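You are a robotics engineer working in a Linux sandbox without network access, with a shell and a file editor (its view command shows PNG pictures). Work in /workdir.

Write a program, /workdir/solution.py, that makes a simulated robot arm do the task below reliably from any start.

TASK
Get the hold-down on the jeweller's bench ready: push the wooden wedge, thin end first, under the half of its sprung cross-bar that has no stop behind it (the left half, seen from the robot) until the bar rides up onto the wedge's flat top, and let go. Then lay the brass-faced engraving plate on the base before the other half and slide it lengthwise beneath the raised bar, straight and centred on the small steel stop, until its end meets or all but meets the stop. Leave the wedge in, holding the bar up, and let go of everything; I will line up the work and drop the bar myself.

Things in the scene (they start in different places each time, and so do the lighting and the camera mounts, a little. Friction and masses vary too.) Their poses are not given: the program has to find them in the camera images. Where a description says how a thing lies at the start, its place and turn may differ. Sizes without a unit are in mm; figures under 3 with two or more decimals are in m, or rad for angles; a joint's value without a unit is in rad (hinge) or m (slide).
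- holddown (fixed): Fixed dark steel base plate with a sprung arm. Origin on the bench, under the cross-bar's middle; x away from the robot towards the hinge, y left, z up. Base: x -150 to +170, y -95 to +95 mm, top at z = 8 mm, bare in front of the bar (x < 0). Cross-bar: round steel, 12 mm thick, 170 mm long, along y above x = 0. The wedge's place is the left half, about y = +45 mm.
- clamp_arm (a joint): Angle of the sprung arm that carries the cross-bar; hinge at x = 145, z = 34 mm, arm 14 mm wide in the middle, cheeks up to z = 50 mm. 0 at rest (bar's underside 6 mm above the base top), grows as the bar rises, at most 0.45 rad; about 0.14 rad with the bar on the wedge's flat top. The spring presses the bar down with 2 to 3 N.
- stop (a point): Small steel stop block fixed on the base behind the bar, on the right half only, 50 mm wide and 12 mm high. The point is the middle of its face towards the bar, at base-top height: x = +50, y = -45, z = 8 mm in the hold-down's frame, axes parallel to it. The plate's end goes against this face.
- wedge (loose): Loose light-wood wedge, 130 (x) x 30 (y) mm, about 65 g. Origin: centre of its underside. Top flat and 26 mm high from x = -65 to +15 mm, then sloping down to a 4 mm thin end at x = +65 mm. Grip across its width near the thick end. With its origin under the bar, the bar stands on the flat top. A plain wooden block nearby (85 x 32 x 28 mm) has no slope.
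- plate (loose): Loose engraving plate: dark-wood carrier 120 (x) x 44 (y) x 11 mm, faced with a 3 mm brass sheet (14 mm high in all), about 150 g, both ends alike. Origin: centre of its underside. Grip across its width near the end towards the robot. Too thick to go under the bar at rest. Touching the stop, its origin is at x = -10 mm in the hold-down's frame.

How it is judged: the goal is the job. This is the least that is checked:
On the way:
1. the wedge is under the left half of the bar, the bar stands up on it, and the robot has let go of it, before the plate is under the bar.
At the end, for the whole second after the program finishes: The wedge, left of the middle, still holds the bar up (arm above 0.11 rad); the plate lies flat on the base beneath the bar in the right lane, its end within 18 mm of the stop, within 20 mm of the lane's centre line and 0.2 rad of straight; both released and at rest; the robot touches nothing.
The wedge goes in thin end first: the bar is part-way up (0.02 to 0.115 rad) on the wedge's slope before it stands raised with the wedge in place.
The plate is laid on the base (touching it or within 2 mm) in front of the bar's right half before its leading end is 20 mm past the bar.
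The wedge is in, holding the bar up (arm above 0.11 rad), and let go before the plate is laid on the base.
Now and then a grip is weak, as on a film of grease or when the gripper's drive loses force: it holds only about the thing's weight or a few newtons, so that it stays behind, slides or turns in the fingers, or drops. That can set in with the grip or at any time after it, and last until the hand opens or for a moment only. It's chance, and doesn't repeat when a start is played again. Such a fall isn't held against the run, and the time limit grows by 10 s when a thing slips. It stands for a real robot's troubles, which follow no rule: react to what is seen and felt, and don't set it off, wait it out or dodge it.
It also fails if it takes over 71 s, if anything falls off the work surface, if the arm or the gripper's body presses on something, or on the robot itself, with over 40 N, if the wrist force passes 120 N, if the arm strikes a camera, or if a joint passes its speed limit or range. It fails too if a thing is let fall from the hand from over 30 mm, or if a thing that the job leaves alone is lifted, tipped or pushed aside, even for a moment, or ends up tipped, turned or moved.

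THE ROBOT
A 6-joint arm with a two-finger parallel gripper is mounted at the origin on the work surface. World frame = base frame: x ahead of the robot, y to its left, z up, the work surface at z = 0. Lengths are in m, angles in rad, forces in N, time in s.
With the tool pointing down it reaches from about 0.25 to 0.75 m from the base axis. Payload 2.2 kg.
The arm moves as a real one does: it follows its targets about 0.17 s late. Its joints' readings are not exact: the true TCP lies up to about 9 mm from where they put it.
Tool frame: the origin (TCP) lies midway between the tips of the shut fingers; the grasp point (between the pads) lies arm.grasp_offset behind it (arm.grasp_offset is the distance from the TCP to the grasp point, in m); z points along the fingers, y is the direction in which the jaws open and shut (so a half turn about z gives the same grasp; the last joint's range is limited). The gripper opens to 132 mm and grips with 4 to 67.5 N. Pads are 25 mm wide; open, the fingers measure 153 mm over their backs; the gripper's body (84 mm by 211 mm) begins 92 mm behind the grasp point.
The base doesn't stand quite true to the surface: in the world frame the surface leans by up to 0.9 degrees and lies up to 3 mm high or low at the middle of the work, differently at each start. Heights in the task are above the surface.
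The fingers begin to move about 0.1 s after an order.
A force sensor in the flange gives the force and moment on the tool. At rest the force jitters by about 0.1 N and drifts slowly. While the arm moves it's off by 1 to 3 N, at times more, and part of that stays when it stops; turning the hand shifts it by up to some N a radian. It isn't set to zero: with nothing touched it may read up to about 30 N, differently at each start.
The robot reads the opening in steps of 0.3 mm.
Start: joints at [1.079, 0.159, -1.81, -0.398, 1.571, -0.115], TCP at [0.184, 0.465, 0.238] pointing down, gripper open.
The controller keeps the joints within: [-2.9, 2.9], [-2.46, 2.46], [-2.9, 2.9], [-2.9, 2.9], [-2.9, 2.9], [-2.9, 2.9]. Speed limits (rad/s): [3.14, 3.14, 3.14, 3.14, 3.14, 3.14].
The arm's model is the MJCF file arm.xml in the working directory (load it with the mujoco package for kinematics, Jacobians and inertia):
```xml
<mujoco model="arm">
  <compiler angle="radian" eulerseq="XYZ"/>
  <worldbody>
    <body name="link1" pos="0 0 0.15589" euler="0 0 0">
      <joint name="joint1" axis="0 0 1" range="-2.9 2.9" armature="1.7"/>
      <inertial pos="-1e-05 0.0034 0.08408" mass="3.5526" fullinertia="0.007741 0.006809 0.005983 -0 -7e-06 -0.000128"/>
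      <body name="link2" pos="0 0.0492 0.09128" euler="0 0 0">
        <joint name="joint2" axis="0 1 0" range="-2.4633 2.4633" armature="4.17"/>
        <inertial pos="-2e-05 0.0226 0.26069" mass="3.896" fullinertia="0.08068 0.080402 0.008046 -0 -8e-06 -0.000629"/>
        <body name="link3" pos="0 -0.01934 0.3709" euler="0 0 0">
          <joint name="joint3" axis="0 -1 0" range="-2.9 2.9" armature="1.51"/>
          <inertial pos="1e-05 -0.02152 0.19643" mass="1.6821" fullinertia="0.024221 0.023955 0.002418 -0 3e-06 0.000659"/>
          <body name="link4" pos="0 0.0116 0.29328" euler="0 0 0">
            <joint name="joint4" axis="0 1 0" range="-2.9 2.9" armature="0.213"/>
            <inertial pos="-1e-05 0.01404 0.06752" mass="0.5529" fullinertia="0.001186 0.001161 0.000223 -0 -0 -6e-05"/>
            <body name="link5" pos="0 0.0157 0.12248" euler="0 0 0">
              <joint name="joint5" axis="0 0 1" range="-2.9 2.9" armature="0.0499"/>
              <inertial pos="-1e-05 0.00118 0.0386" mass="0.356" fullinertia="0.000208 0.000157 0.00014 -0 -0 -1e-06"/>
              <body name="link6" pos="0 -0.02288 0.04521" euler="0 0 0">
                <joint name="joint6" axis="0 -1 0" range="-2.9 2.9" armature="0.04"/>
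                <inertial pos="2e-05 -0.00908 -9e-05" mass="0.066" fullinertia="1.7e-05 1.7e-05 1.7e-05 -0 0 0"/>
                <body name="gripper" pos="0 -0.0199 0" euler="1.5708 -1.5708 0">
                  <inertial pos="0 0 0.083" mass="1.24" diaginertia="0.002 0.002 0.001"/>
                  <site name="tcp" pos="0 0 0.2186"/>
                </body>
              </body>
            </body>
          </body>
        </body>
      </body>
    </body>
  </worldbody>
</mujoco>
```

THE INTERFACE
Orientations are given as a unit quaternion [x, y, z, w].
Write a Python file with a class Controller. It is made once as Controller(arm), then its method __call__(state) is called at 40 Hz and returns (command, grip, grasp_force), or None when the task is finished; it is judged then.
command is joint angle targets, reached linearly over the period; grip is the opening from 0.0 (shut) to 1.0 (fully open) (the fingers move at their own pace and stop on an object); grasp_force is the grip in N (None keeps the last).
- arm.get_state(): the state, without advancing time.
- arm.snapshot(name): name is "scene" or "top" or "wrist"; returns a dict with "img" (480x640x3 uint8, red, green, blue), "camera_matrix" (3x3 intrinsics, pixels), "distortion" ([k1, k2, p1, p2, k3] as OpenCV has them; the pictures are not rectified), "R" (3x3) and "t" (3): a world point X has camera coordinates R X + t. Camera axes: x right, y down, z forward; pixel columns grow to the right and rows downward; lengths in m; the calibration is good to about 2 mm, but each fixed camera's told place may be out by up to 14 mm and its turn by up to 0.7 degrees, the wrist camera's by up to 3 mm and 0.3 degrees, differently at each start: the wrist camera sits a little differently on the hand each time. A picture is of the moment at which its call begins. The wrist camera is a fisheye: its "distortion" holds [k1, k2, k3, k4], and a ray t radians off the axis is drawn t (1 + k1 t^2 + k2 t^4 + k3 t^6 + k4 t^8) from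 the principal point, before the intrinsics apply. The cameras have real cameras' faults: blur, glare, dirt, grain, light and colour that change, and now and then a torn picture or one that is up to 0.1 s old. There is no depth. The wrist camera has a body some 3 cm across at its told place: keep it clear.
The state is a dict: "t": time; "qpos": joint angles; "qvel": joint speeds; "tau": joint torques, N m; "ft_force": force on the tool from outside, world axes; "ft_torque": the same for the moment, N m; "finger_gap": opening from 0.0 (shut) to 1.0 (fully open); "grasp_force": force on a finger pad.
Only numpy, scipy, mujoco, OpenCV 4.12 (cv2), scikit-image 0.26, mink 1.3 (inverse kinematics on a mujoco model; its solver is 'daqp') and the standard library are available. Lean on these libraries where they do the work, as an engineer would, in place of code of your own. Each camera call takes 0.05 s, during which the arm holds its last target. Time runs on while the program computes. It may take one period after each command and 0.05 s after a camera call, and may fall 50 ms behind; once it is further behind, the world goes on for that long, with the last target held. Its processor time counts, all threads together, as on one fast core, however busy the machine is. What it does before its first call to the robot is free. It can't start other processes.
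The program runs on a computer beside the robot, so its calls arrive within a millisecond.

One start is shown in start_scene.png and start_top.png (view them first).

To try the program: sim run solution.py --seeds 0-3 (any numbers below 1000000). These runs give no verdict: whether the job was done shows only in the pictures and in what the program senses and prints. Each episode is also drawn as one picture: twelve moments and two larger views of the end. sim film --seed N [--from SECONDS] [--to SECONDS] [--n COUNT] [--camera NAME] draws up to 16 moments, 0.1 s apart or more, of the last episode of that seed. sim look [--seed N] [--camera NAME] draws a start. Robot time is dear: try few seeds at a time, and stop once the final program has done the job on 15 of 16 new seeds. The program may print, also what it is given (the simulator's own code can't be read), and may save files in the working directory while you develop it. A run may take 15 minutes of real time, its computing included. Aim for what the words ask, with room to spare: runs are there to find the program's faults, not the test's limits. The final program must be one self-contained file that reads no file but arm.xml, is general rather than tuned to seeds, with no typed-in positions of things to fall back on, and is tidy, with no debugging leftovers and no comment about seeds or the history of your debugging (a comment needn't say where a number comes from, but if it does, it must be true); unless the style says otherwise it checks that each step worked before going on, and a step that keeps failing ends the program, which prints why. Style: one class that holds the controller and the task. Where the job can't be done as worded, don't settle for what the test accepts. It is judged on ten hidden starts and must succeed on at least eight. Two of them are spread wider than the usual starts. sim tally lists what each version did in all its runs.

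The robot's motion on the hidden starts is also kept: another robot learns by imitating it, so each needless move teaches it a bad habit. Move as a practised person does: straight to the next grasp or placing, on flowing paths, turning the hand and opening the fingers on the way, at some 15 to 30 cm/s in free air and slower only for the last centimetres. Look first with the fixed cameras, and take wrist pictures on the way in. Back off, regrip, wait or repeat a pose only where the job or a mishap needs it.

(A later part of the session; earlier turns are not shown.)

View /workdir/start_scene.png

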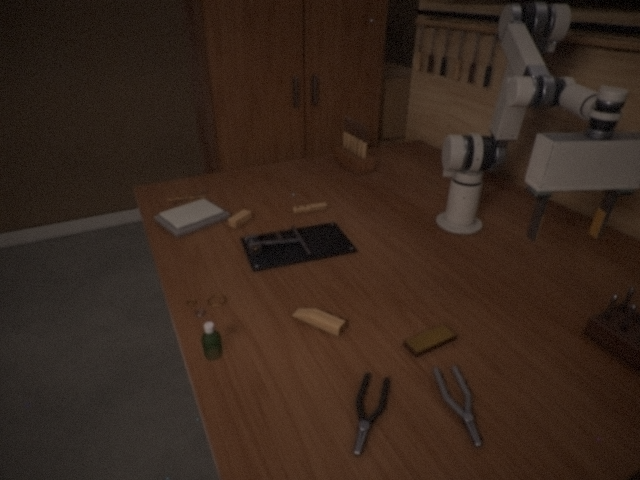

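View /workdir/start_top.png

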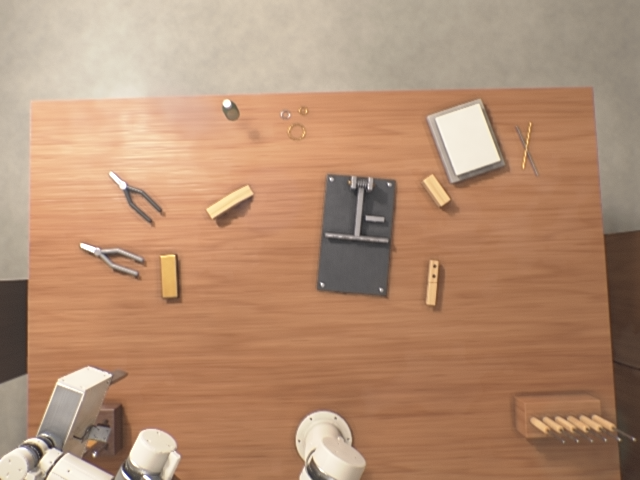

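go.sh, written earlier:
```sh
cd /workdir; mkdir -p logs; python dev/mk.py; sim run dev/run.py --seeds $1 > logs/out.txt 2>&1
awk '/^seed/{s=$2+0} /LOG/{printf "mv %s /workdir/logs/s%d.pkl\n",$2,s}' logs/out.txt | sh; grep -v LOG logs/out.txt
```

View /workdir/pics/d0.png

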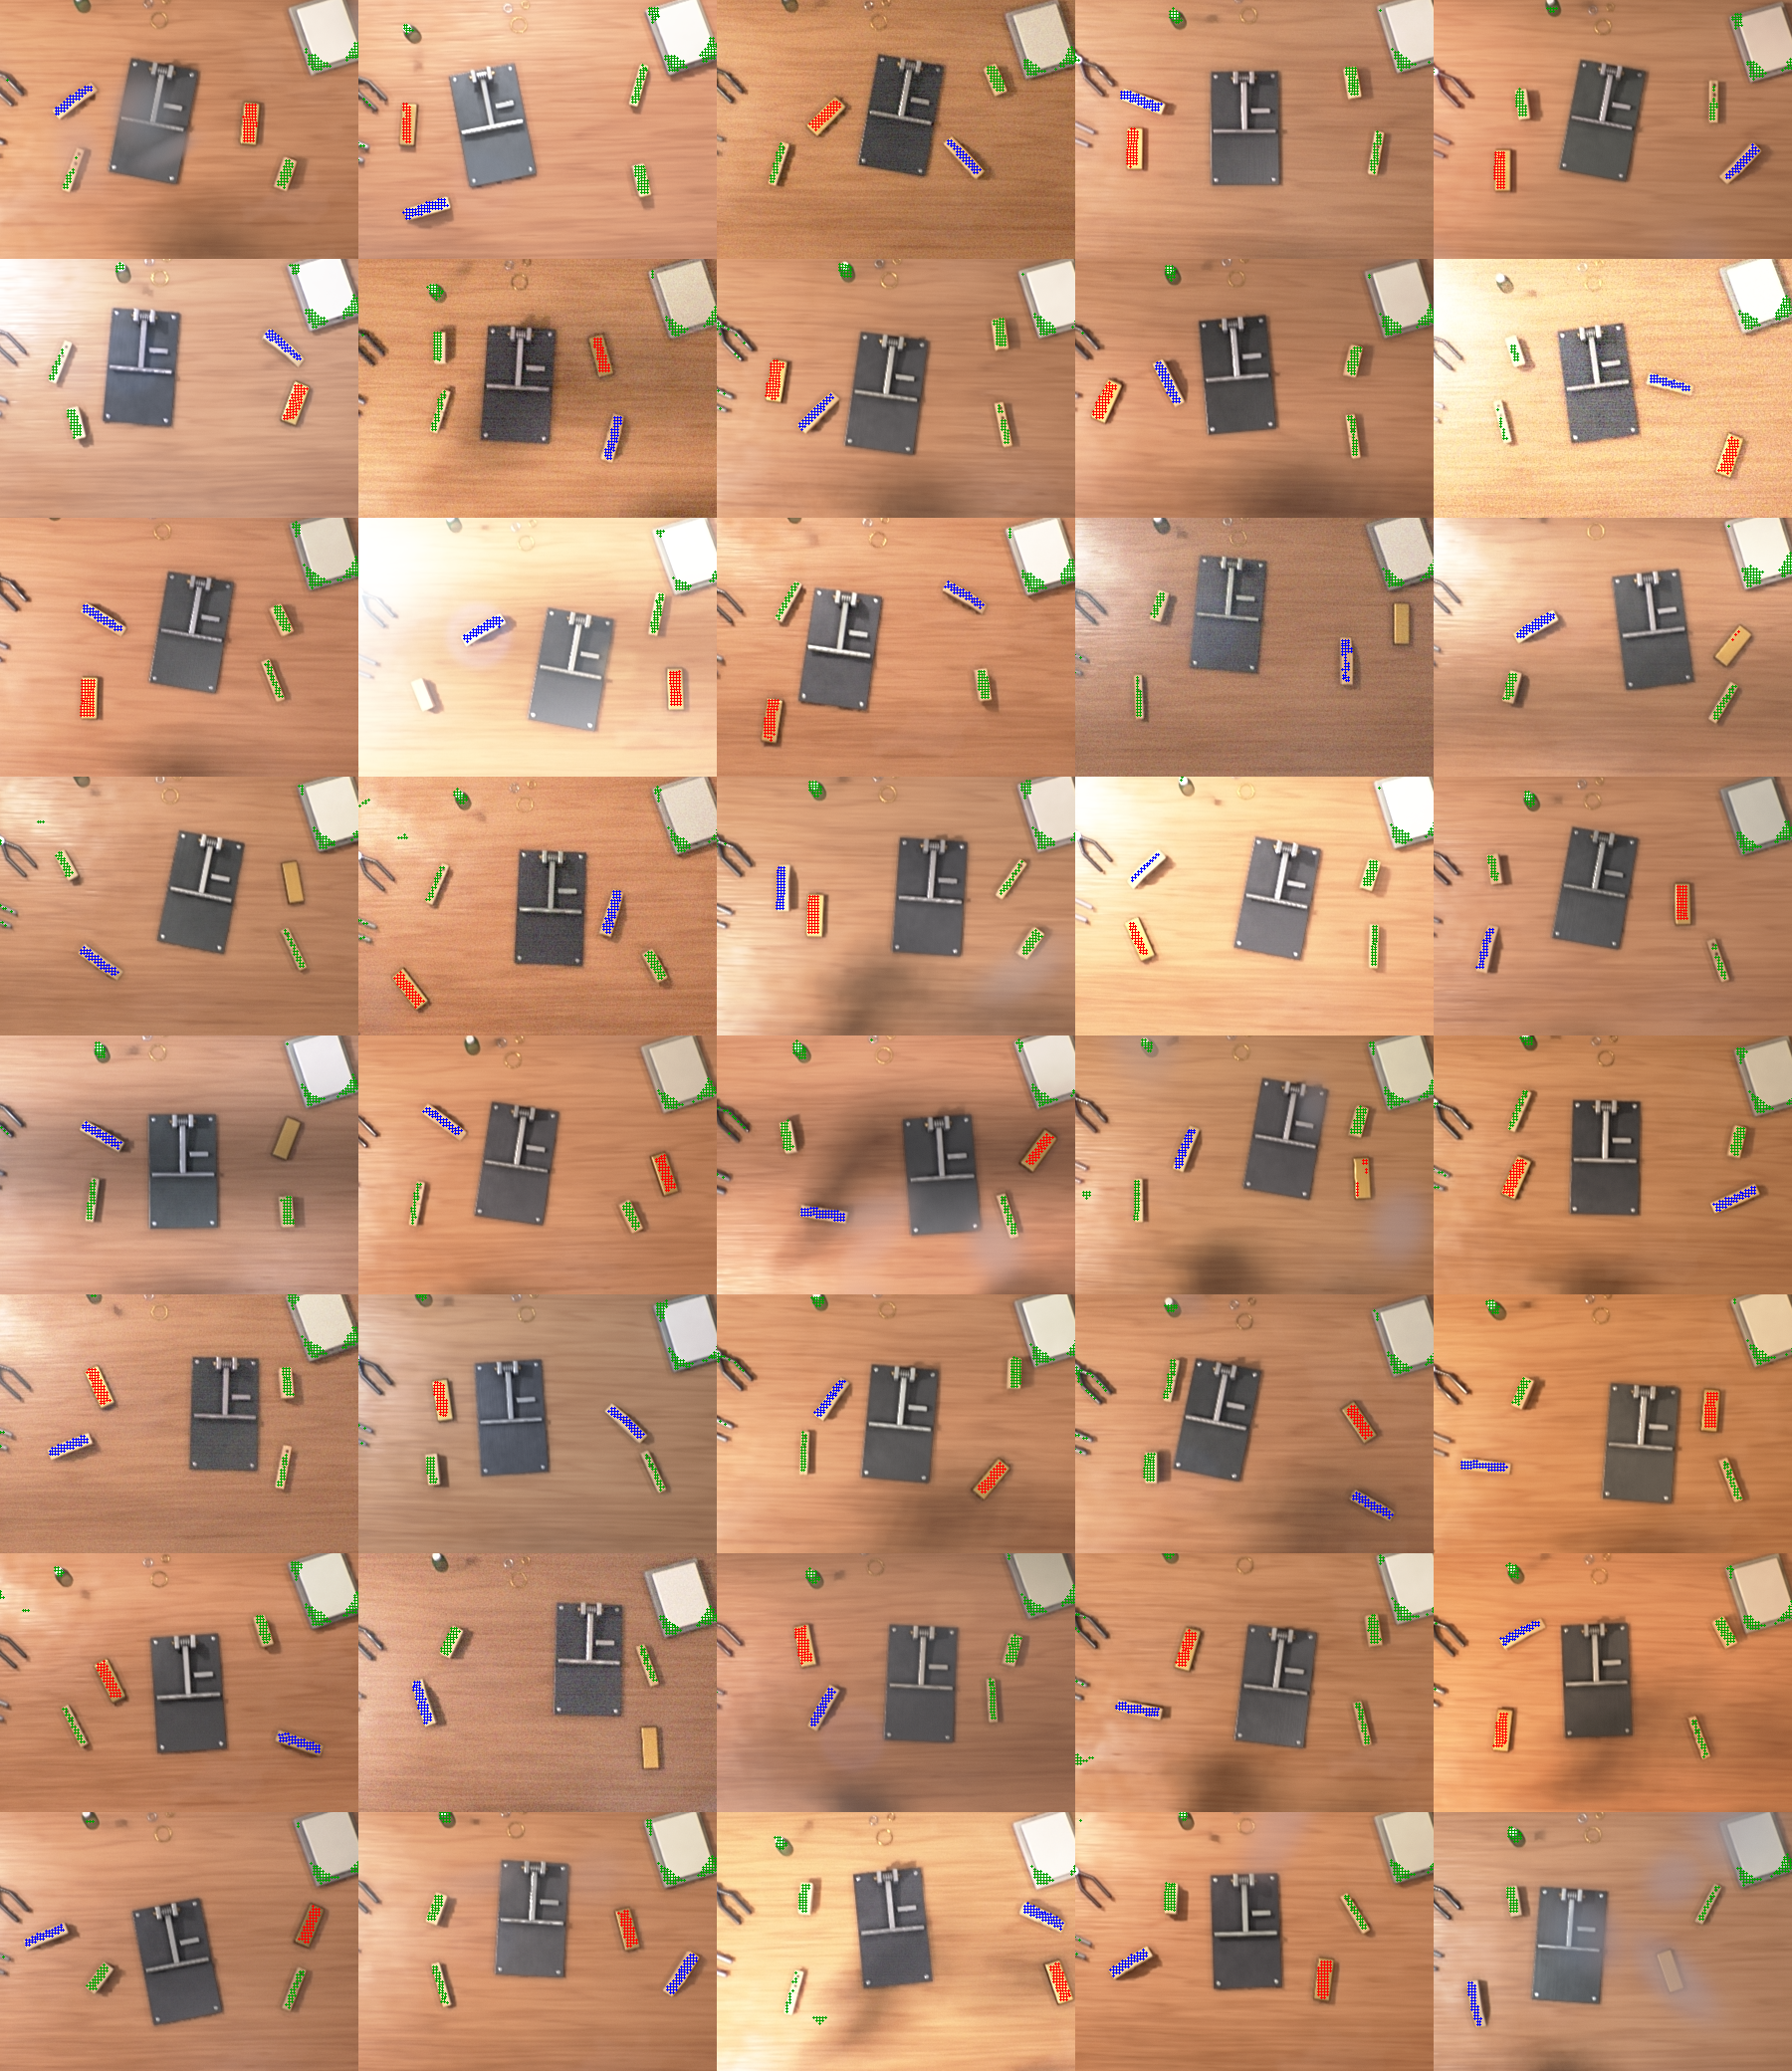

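```bash
cd /workdir; sh dev/go.sh 0,4,8
```

```text
seed 0: ran (27.94 s, 0.94 s of it while the program computed)
  peaks (forces smoothed over 0.04 s; joint_speed as a share of its limit): {'wrist_N': 7.74, 'joint_speed': 0.58}
  printed:
    0.00 survey wedge [0.8053 0.6652 0.6094 0.6021] [ 0.6238  0.2847  0.     -0.9239 -0.    ]
    0.00 survey plate [0.7632 0.5211 0.5061 0.4737] [ 0.5519 -0.1965  0.      3.0175 -0.    ]
    2.38 fix wedge 0.967 [ 0.6167  0.2785  0.0165 -0.894  -0.    ]
    2.62 fix wedge 0.936 [ 0.6163  0.2787  0.0124 -0.8918 -0.    ]
    2.62 turned 0.827
    2.88 fix wedge 0.855 [ 0.6161  0.2786  0.0123 -0.8966 -0.    ]
    3.12 fix wedge 0.869 [ 0.616   0.2784  0.0121 -0.893  -0.    ]
    3.88 closed 29.655 34.962 [ 0.042  -0.0001 -0.0103  0.0005  0.0001]
    3.88 carry [ 0. -0.] 0.026 0.32
    wedge, 4.3 s: it fell from the fingers
    5.40 search [0.8908 0.9134 0.2057 0.1559 0.7378 0.7885 0.3432 0.3629 0.5011] [ 0.6125  0.2757  0.015  -0.8687  0.1242]
    5.83 fix wedge 0.854 [ 0.6126  0.2755  0.0147 -0.8687  0.1242]
    6.11 fix wedge 0.877 [ 0.6129  0.2752  0.0126 -0.8664  0.1242]
    6.11 turned 0.846
    6.36 fix wedge 0.859 [ 0.6125  0.2752  0.0125 -0.8707  0.1242]
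    6.61 fix wedge 0.818 [ 0.6122  0.275   0.0112 -0.869   0.1242]
    7.36 closed 29.655 34.987 [ 0.0421 -0.0002 -0.0103 -0.0003  0.0001]
    7.36 carry [-0.0307  0.0108] 0.028 0.2
    7.91 held 0.084 [-0.0008 -0.002   0.     -0.0261  0.    ] 0.0 [-0.0008 -0.002   0.     -0.0261  0.3   ]
    7.96 held 0.081 [ 0.0036 -0.0012  0.      0.023   0.    ] 0.0 [ 0.0036 -0.0012  0.      0.023   0.3   ]
    wedge, 8.0 s: it slipped in the fingers
    9.66 search [0.3007 0.2477 0.2921 0.2702 0.8463 0.8722 0.262  0.2471 0.3757] [ 0.6002  0.2641  0.0122 -0.8036  0.0979]
    10.18 fix wedge 0.91 [ 0.6003  0.2642  0.0122 -0.8074  0.0979]
    10.43 fix wedge 0.86 [ 0.6002  0.2641  0.0129 -0.8026  0.0979]
    10.43 turned 0.811
    10.68 fix wedge 0.853 [ 0.5999  0.2641  0.0123 -0.8069  0.0979]
    10.93 fix wedge 0.788 [ 0.5998  0.2638  0.012  -0.8069  0.0979]
    11.68 closed 29.655 34.98 [ 0.0422 -0.0002 -0.0103 -0.0006  0.0003]
    11.68 carry [-0.0287  0.0084] 0.028 0.24
    12.22 held 0.081 [ 0.0038 -0.002   0.      0.0037  0.    ] 0.0 [ 0.0038 -0.002   0.      0.0037  0.3   ]
    12.28 held 0.082 [ 0.0006 -0.0026  0.     -0.0102  0.    ] 0.0 [ 0.0006 -0.0026  0.     -0.0102  0.3   ]
    wedge, 12.3 s: it slipped in the fingers
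    14.05 search [0.2788 0.2843 0.2776 0.2988 0.8371 0.8461 0.3831 0.3713 0.3391] [ 0.5887  0.2521  0.0124 -0.7441  0.0738]
    14.49 fix wedge 0.855 [ 0.5887  0.2521  0.0128 -0.7456  0.0738]
    14.74 fix wedge 0.825 [ 0.5888  0.2522  0.013  -0.7456  0.0738]
    14.74 turned 0.76
    14.99 fix wedge 0.832 [ 0.5883  0.2523  0.0118 -0.7473  0.0738]
    15.24 fix wedge 0.756 [ 0.588   0.2521  0.0119 -0.7473  0.0738]
    15.99 closed 29.655 34.977 [ 0.042  -0.0002 -0.0103 -0.0002  0.0003]
    15.99 carry [ 0. -0.] 0.026 0.36
    16.54 held 0.079 [-0.0017 -0.0028  0.     -0.0058 -0.    ] 0.0 [-0.0017 -0.0028  0.     -0.0058  0.3   ]
    16.59 held 0.129 [ 0.0019 -0.0039  0.     -0.0233  0.    ] 0.0 [ 0.0019 -0.0039  0.     -0.0233  0.3   ]
    wedge, 16.6 s: it slipped in the fingers
    18.47 search [0.2853 0.3479 0.282  0.3756 0.1719 0.1998 0.1992 0.2667 0.3311] [ 0.4787  0.1611  0.0053 -0.1952  0.0461]
    19.30 search [0.2228 0.2426 1.0424 1.0416 0.1058 0.1768 0.4116 0.3324 0.5022] [ 0.584   0.2394  0.017   2.4497 -0.1411]
    21.54 fix wedge 1.046 [ 0.5855  0.2366  0.0055  2.4615 -0.1411]
    21.79 fix wedge 1.158 [ 0.5857  0.2373  0.0068  2.4573 -0.1411]
    21.79 turned 1.172
    22.04 fix wedge 1.149 [ 0.5857  0.2374  0.0073  2.4556 -0.1411]
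    22.29 fix wedge 1.12 [ 0.585   0.238   0.0082  2.4556 -0.1411]
    23.04 closed 29.655 34.947 [ 0.0427 -0.0002 -0.0105  0.0008 -0.0004]
    23.04 carry [-0.0232  0.0237] 0.026 0.4
    23.59 held 0.061 [-0.0004  0.0015 -0.     -0.0065  0.    ] 0.0 [-0.0004  0.0015 -0.     -0.0065  0.3   ]
    23.64 held 0.04 [-0.004   0.0008  0.      0.0111 -0.    ] 0.0 [-0.004   0.0008  0.      0.0111  0.3   ]
    wedge, 23.6 s: it slipped in the fingers
    26.49 search [1.1349 1.1876 0.7941 0.8187 0.3247 0.2309 0.8173 0.7635 0.6967] [ 0.5842  0.2386  0.0134 -0.7888  0.0686]
    Stopped: the wedge is still not in place after 5 tries (it slipped in the fingers).
seed 4: ran (27.37 s, 0.82 s of it while the program computed)
  peaks (forces smoothed over 0.04 s; joint_speed as a share of its limit): {'wrist_N': 9.82, 'joint_speed': 0.57}
  printed:
    0.00 survey wedge [0.8744 0.75   0.7077 0.6643] [ 0.4386 -0.3321  0.      2.3708 -0.    ]
    0.00 survey plate [0.8425 0.5075 0.503  0.4943] [ 0.4165  0.3232  0.      0.0184 -0.    ]
    3.89 fix wedge 0.86 [ 0.4528 -0.3447  0.0042  2.3825 -0.    ]
    4.14 fix wedge 1.071 [ 0.4525 -0.3443  0.007   2.38   -0.    ]
    4.14 turned 0.886
    4.39 fix wedge 1.077 [ 0.4526 -0.3442  0.0075  2.3757 -0.    ]
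    4.64 fix wedge 1.042 [ 0.4524 -0.3439  0.0072  2.3769 -0.    ]
    wedge, 6.3 s: the fingers did not close on it
    7.12 search [1.0973 1.0803 0.5606 0.493  0.7625 0.8102 0.7669 0.7048 1.0974] [ 0.4534 -0.3427  0.0093  2.3435  0.0904]
    7.60 fix wedge 1.098 [ 0.4536 -0.3431  0.009   2.3435  0.0904]
    7.85 fix wedge 1.098 [ 0.4536 -0.3431  0.0084  2.3435  0.0904]
    7.85 turned 1.045
    8.10 fix wedge 1.088 [ 0.4536 -0.343   0.008   2.3435  0.0904]
    8.35 fix wedge 1.065 [ 0.4533 -0.3425  0.0076  2.3446  0.0904]
    wedge, 10.0 s: the fingers did not close on it
    10.93 search [1.0758 1.0694 0.5835 0.4984 0.7981 0.6783 0.7975 0.7923 1.0893] [ 0.4548 -0.3422  0.0083  2.3273  0.1018]
    11.43 fix wedge 1.094 [ 0.4548 -0.3424  0.0083  2.3251  0.1018]
    11.68 fix wedge 1.092 [ 0.4548 -0.3424  0.0083  2.3251  0.1018]
    11.68 turned 1.045
    11.93 fix wedge 1.082 [ 0.4547 -0.3421  0.008   2.3262  0.1018]
    12.18 fix wedge 1.049 [ 0.4545 -0.3418  0.0072  2.3273  0.1018]
    wedge, 13.9 s: the fingers did not close on it
    14.78 search [1.094  1.0768 0.5841 0.4972 0.7556 0.8052 0.7544 0.6947 1.0908] [ 0.4557 -0.3417  0.0076  2.3063  0.0669]
    15.24 fix wedge 1.094 [ 0.4558 -0.3418  0.0076  2.3063  0.0669]
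    15.49 fix wedge 1.097 [ 0.4558 -0.3418  0.0079  2.3063  0.0669]
    15.49 turned 1.021
    15.74 fix wedge 1.088 [ 0.4558 -0.3417  0.0082  2.3063  0.0669]
    15.99 fix wedge 1.057 [ 0.4556 -0.3413  0.0075  2.3091  0.0669]
    16.74 closed 32.922 30.974 [ 0.0415  0.0075 -0.0103  0.1834  0.0006]
    16.74 carry [-0.0369  0.004 ] 0.026 0.08
    17.29 held 0.162 [ 0.0043 -0.0001 -0.      0.0074 -0.    ] 0.0 [ 0.0043 -0.0001 -0.      0.0074  0.3   ]
    17.34 held 0.196 [-0.0007 -0.0009 -0.      0.0047  0.    ] 0.0 [-0.0007 -0.0009 -0.      0.0047  0.3   ]
    wedge, 17.3 s: it slipped in the fingers
    19.14 search [1.09   1.1713 0.6227 0.5307 0.761  0.831  0.7654 0.744  0.6408] [ 0.4609 -0.3239  0.0121 -0.9848 -0.1458]
    21.28 fix wedge 1.173 [ 0.4622 -0.3249  0.0042 -0.9823 -0.1458]
    21.53 fix wedge 1.189 [ 0.4624 -0.325   0.0057 -0.9716 -0.1458]
    21.53 turned 1.226
    21.78 fix wedge 1.181 [ 0.4625 -0.3251  0.0058 -0.9716 -0.1458]
    22.03 fix wedge 1.134 [ 0.4625 -0.3252  0.0059 -0.9716 -0.1458]
    22.78 closed 29.655 34.949 [ 0.0417 -0.0008 -0.0107 -0.0013  0.0017]
    22.78 carry [-0.0303  0.0076] 0.026 0.08
    23.33 held 0.091 [-0.0017  0.0021  0.      0.025  -0.    ] 0.0 [-0.0017  0.0021  0.      0.025   0.3   ]
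    23.38 held 0.065 [0.002  0.004  0.     0.0158 0.    ] 0.0 [0.002  0.004  0.     0.0158 0.3   ]
    wedge, 23.4 s: it slipped in the fingers
    25.96 search [1.242  1.1942 0.8474 0.8198 0.8219 0.8747 0.2281 0.2175 0.7698] [ 0.4606 -0.3019  0.0125  2.1937  0.0768]
    Stopped: the wedge is still not in place after 5 tries (it slipped in the fingers).
seed 8: ran (26.66 s, 0.78 s of it while the program computed)
  peaks (forces smoothed over 0.04 s; joint_speed as a share of its limit): {'wrist_N': 10.62, 'joint_speed': 0.45}
  printed:
    0.00 survey wedge [0.9286 0.7897 0.7404 0.7147] [ 0.5398  0.2216  0.     -2.6441 -0.    ]
    0.00 survey plate [0.908  0.6147 0.6091 0.5416] [ 0.4878  0.3887  0.      2.7536 -0.    ]
    2.98 fix wedge 1.182 [ 0.5457  0.2265  0.0058 -2.6416 -0.    ]
    3.23 fix wedge 1.189 [ 0.5455  0.2259  0.0045 -2.6456 -0.    ]
    3.23 turned 1.072
    3.48 fix wedge 1.185 [ 0.5454  0.2258  0.0049 -2.6473 -0.    ]
    3.73 fix wedge 1.153 [ 0.5451  0.2255  0.0049 -2.6501 -0.    ]
    4.48 closed 30.912 33.255 [ 0.0421 -0.0037 -0.0103 -0.0832 -0.0007]
    4.48 carry [-0.0405  0.0143] 0.026 0.12
    5.03 held 0.175 [0.0044 0.0004 0.     0.0102 0.    ] 0.0 [0.0044 0.0004 0.     0.0102 0.3   ]
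    5.08 held 0.17 [-0.0002  0.0001  0.     -0.0261  0.    ] 0.0 [-0.0002  0.0001  0.     -0.0261  0.3   ]
    wedge, 5.1 s: it slipped in the fingers
    7.11 search [1.1908 1.1984 0.2808 0.3285 0.158  0.1631 0.1694 0.2192 0.7596] [ 0.5424  0.2138  0.0046 -2.4529  0.018 ]
    7.56 fix wedge 1.206 [ 0.5424  0.2138  0.0046 -2.4543  0.018 ]
    7.81 fix wedge 1.197 [ 0.5424  0.2138  0.0053 -2.4543  0.018 ]
    7.81 turned 1.13
    8.06 fix wedge 1.174 [ 0.5425  0.2139  0.0043 -2.4543  0.018 ]
    8.31 fix wedge 1.136 [ 0.5421  0.2135  0.0053 -2.456   0.018 ]
    9.06 closed 29.655 34.978 [ 0.0423  0.0002 -0.0103 -0.0007 -0.0006]
    9.06 carry [-0.0392  0.0125] 0.026 0.12
    9.61 held 0.177 [ 0.0044  0.0002 -0.     -0.0033 -0.    ] 0.0 [ 0.0044  0.0002 -0.     -0.0033  0.3   ]
    9.66 held 0.19 [-0.0001  0.0025 -0.      0.0176  0.    ] 0.0 [-0.0001  0.0025 -0.      0.0176  0.3   ]
    wedge, 9.7 s: it slipped in the fingers
    11.63 search [1.196  1.2103 0.1539 0.2383 0.1645 0.1926 0.2084 0.2744 0.7517] [ 0.538   0.2049  0.0053 -2.3467 -0.023 ]
    12.05 fix wedge 1.204 [ 0.5384  0.2051  0.0053 -2.3467 -0.023 ]
    12.30 fix wedge 1.214 [ 0.5382  0.2049  0.0056 -2.3489 -0.023 ]
    12.30 turned 1.123
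    12.55 fix wedge 1.199 [ 0.5384  0.2052  0.0045 -2.3478 -0.023 ]
    12.80 fix wedge 1.144 [ 0.5383  0.2051  0.0055 -2.3506 -0.023 ]
    13.55 closed 29.655 34.936 [ 0.0422 -0.     -0.0103 -0.0002 -0.0004]
    13.55 carry [-0.0381  0.011 ] 0.026 0.12
    14.10 held 0.172 [ 0.0044  0.0002 -0.      0.0026 -0.    ] 0.0 [ 0.0044  0.0002 -0.      0.0026  0.3   ]
    14.15 held 0.063 [ 0.0018  0.0045 -0.      0.0172  0.    ] 0.0 [ 0.0018  0.0045 -0.      0.0172  0.3   ]
    wedge, 14.2 s: it slipped in the fingers
    16.23 search [1.206  1.2151 0.2864 0.23   0.1727 0.194  0.1883 0.1643 0.7753] [ 0.5344  0.1959  0.0058 -2.2403 -0.0202]
    16.69 fix wedge 1.215 [ 0.5346  0.1961  0.0046 -2.2403 -0.0202]
    16.94 fix wedge 1.21 [ 0.5347  0.1963  0.0051 -2.2403 -0.0202]
    16.94 turned 1.144
    17.19 fix wedge 1.203 [ 0.5344  0.196   0.0054 -2.2403 -0.0202]
    17.44 fix wedge 1.132 [ 0.5344  0.196   0.0054 -2.2403 -0.0202]
    18.19 closed 29.655 34.916 [ 0.0421 -0.0002 -0.0104  0.0002 -0.0008]
    18.19 carry [-0.0366  0.0092] 0.026 0.12
    18.74 held 0.196 [ 0.0044  0.0002 -0.      0.002   0.    ] 0.0 [ 0.0044  0.0002 -0.      0.002   0.3   ]
    18.79 held 0.216 [ 0.0006  0.0023  0.     -0.0164 -0.    ] 0.0 [ 0.0006  0.0023  0.     -0.0164  0.3   ]
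    wedge, 18.8 s: it slipped in the fingers
    20.77 search [1.1636 1.1845 0.2661 0.1741 0.1787 0.1914 0.8415 0.7857 0.7604] [ 0.5308  0.186   0.0104 -2.1285 -0.1098]
    21.25 fix wedge 1.193 [ 0.5306  0.1858  0.0111 -2.1247 -0.1098]
    21.50 fix wedge 1.205 [ 0.5308  0.186   0.01   -2.1262 -0.1098]
    21.50 turned 1.072
    21.75 fix wedge 1.087 [ 0.5307  0.1864  0.0084 -2.1245 -0.1098]
    22.00 fix wedge 0.992 [ 0.5304  0.1861  0.0098 -2.1276 -0.1098]
    22.75 closed 29.655 34.958 [ 0.0422 -0.0001 -0.0104 -0.0003 -0.0004]
    22.75 carry [-0.035   0.0074] 0.026 0.12
    23.30 held 0.194 [ 0.0044  0.0009  0.     -0.0156  0.    ] 0.0 [ 0.0044  0.0009  0.     -0.0156  0.3   ]
    23.35 held 0.204 [ 0.0017  0.0004  0.     -0.0157  0.    ] 0.0 [ 0.0017  0.0004  0.     -0.0157  0.3   ]
    wedge, 23.4 s: it slipped in the fingers
    25.27 search [1.0847 1.0864 0.2806 0.1873 0.2053 0.2564 0.2507 0.2538 0.7073] [ 0.5284  0.1781  0.0121 -2.0144 -0.1458]
    Stopped: the wedge is still not in place after 5 tries (it slipped in the fingers).
seed 0 drawn, picture: /workdir/pics/film_45_0.png
seed 4 drawn, picture: /workdir/pics/film_45_4.png
seed 8 drawn, picture: /workdir/pics/film_45_8.png
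3 run
```

```bash
cd /workdir; python - <<'E'
import pickle,numpy as np
np.set_printoptions(precision=2,suppress=True,linewidth=200)
L=pickle.load(open('logs/s0.pkl','rb'))['ticks']
for s,r,h,ref,c in L:
    if 3.7<s['t']<4.5: print('%.3f'%s['t'],'%.1f %.1f'%(s['finger_gap']*132,s['grasp_force']),h[:3]*1e3,s['ft_force'],s['ft_torque'])
print([(round(x[0]['t'],2),round(x[4],3)) for x in L if x[4]>.04][:20])
E
sim film --seed 0 --from 3.8 --to 4.6 --n 8 --camera wrist
```

```text
3.725 50.0 0.0 [589.84 311.15  22.63] [  7.32   0.37 -15.32] [-0.07 -0.15 -0.03]
3.750 46.0 0.0 [589.82 311.15  22.61] [  7.67   0.5  -15.56] [-0.07 -0.14 -0.04]
3.775 40.5 0.0 [589.81 311.15  22.6 ] [  7.54   0.41 -15.29] [-0.06 -0.13 -0.02]
3.800 34.4 0.0 [589.79 311.14  22.58] [  7.67   0.37 -15.3 ] [-0.08 -0.15 -0.03]
3.825 29.7 35.5 [589.81 311.14  22.6 ] [  7.61   0.19 -15.07] [-0.08 -0.14 -0.  ]
3.850 29.7 35.0 [589.81 311.14  22.59] [  7.05   0.26 -14.26] [-0.09 -0.05 -0.03]
3.875 29.7 35.0 [589.8  311.14  22.58] [  7.36   0.17 -14.88] [-0.08 -0.08 -0.03]
3.900 29.7 35.0 [589.8  311.14  22.59] [  7.43   0.09 -15.16] [-0.08 -0.1  -0.04]
3.925 29.7 35.0 [589.8  311.15  22.59] [  7.37   0.34 -15.21] [-0.08 -0.11 -0.04]
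3.950 29.7 35.0 [589.8  311.14  22.59] [  7.49   0.37 -15.19] [-0.08 -0.13 -0.02]
3.975 29.7 35.0 [589.8  311.14  22.58] [  7.6    0.24 -15.08] [-0.07 -0.13 -0.03]
4.000 29.9 19.7 [589.83 311.17  22.64] [  7.33   0.72 -14.48] [-0.03 -0.2  -0.01]
4.025 29.9 8.3 [589.84 311.16  22.65] [  7.8    0.75 -14.35] [-0.   -0.22 -0.01]
4.050 29.9 3.6 [589.81 311.14  22.59] [  7.81   0.6  -15.  ] [-0.01 -0.21 -0.01]
4.075 29.9 2.4 [589.81 311.14  22.61] [  7.61   0.64 -14.92] [-0.03 -0.19 -0.02]
4.100 29.9 2.1 [589.81 311.15  22.61] [  7.63   0.48 -15.01] [-0.03 -0.19 -0.01]
4.125 29.9 2.0 [589.79 311.14  22.59] [  8.14   0.62 -14.68] [-0.02 -0.26 -0.02]
4.150 29.9 2.0 [589.38 310.96  22.52] [  8.11   0.77 -15.66] [-0.   -0.25 -0.02]
4.175 29.9 2.0 [588.66 310.65  22.75] [  8.06   0.31 -16.51] [-0.04 -0.2  -0.01]
4.200 29.9 2.0 [587.86 310.31  23.58] [  8.45   0.3  -16.38] [-0.03 -0.2  -0.02]
4.225 29.9 2.0 [587.13 310.01  25.08] [  8.59  -0.29 -16.75] [-0.05 -0.22 -0.03]
4.250 29.9 2.0 [586.51 309.76  27.23] [  8.39  -0.13 -16.33] [-0.04 -0.22 -0.03]
4.275 29.9 2.0 [585.99 309.53  29.87] [  7.93   0.3  -16.44] [-0.04 -0.18 -0.02]
4.300 29.9 2.0 [585.7  309.42  33.03] [  7.85  -0.07 -16.89] [-0.08 -0.15 -0.03]
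4.325 26.1 0.0 [585.83 309.47  36.76] [  6.78   0.24 -16.46] [-0.09 -0.12 -0.02]
4.350 15.6 0.0 [586.21 309.62  40.78] [  7.84  -0.56 -16.97] [-0.08 -0.15 -0.02]
4.375 9.0 0.0 [586.76 309.86  44.96] [  7.14   1.29 -15.39] [-0.07 -0.17 -0.03]
4.400 5.5 0.0 [587.37 310.07  49.08] [  6.93   1.3  -15.18] [-0.03 -0.14 -0.03]
4.425 3.3 0.0 [587.99 310.04  52.88] [  7.42   0.55 -14.78] [-0.06 -0.18 -0.02]
4.450 2.0 0.0 [588.51 309.94  56.19] [  8.43   0.87 -15.07] [-0.07 -0.16 -0.03]
4.475 4.0 0.0 [588.88 309.74  58.84] [  8.3    1.1  -14.74] [-0.09 -0.16 -0.02]
[(0.0, 0.453), (5.35, 0.145), (9.61, 0.203), (12.18, 0.041), (14.0, 0.138), (18.42, 0.178), (19.25, 0.207), (23.54, 0.057), (26.44, 0.193)]
picture: /workdir/pics/part_1_0.png
```

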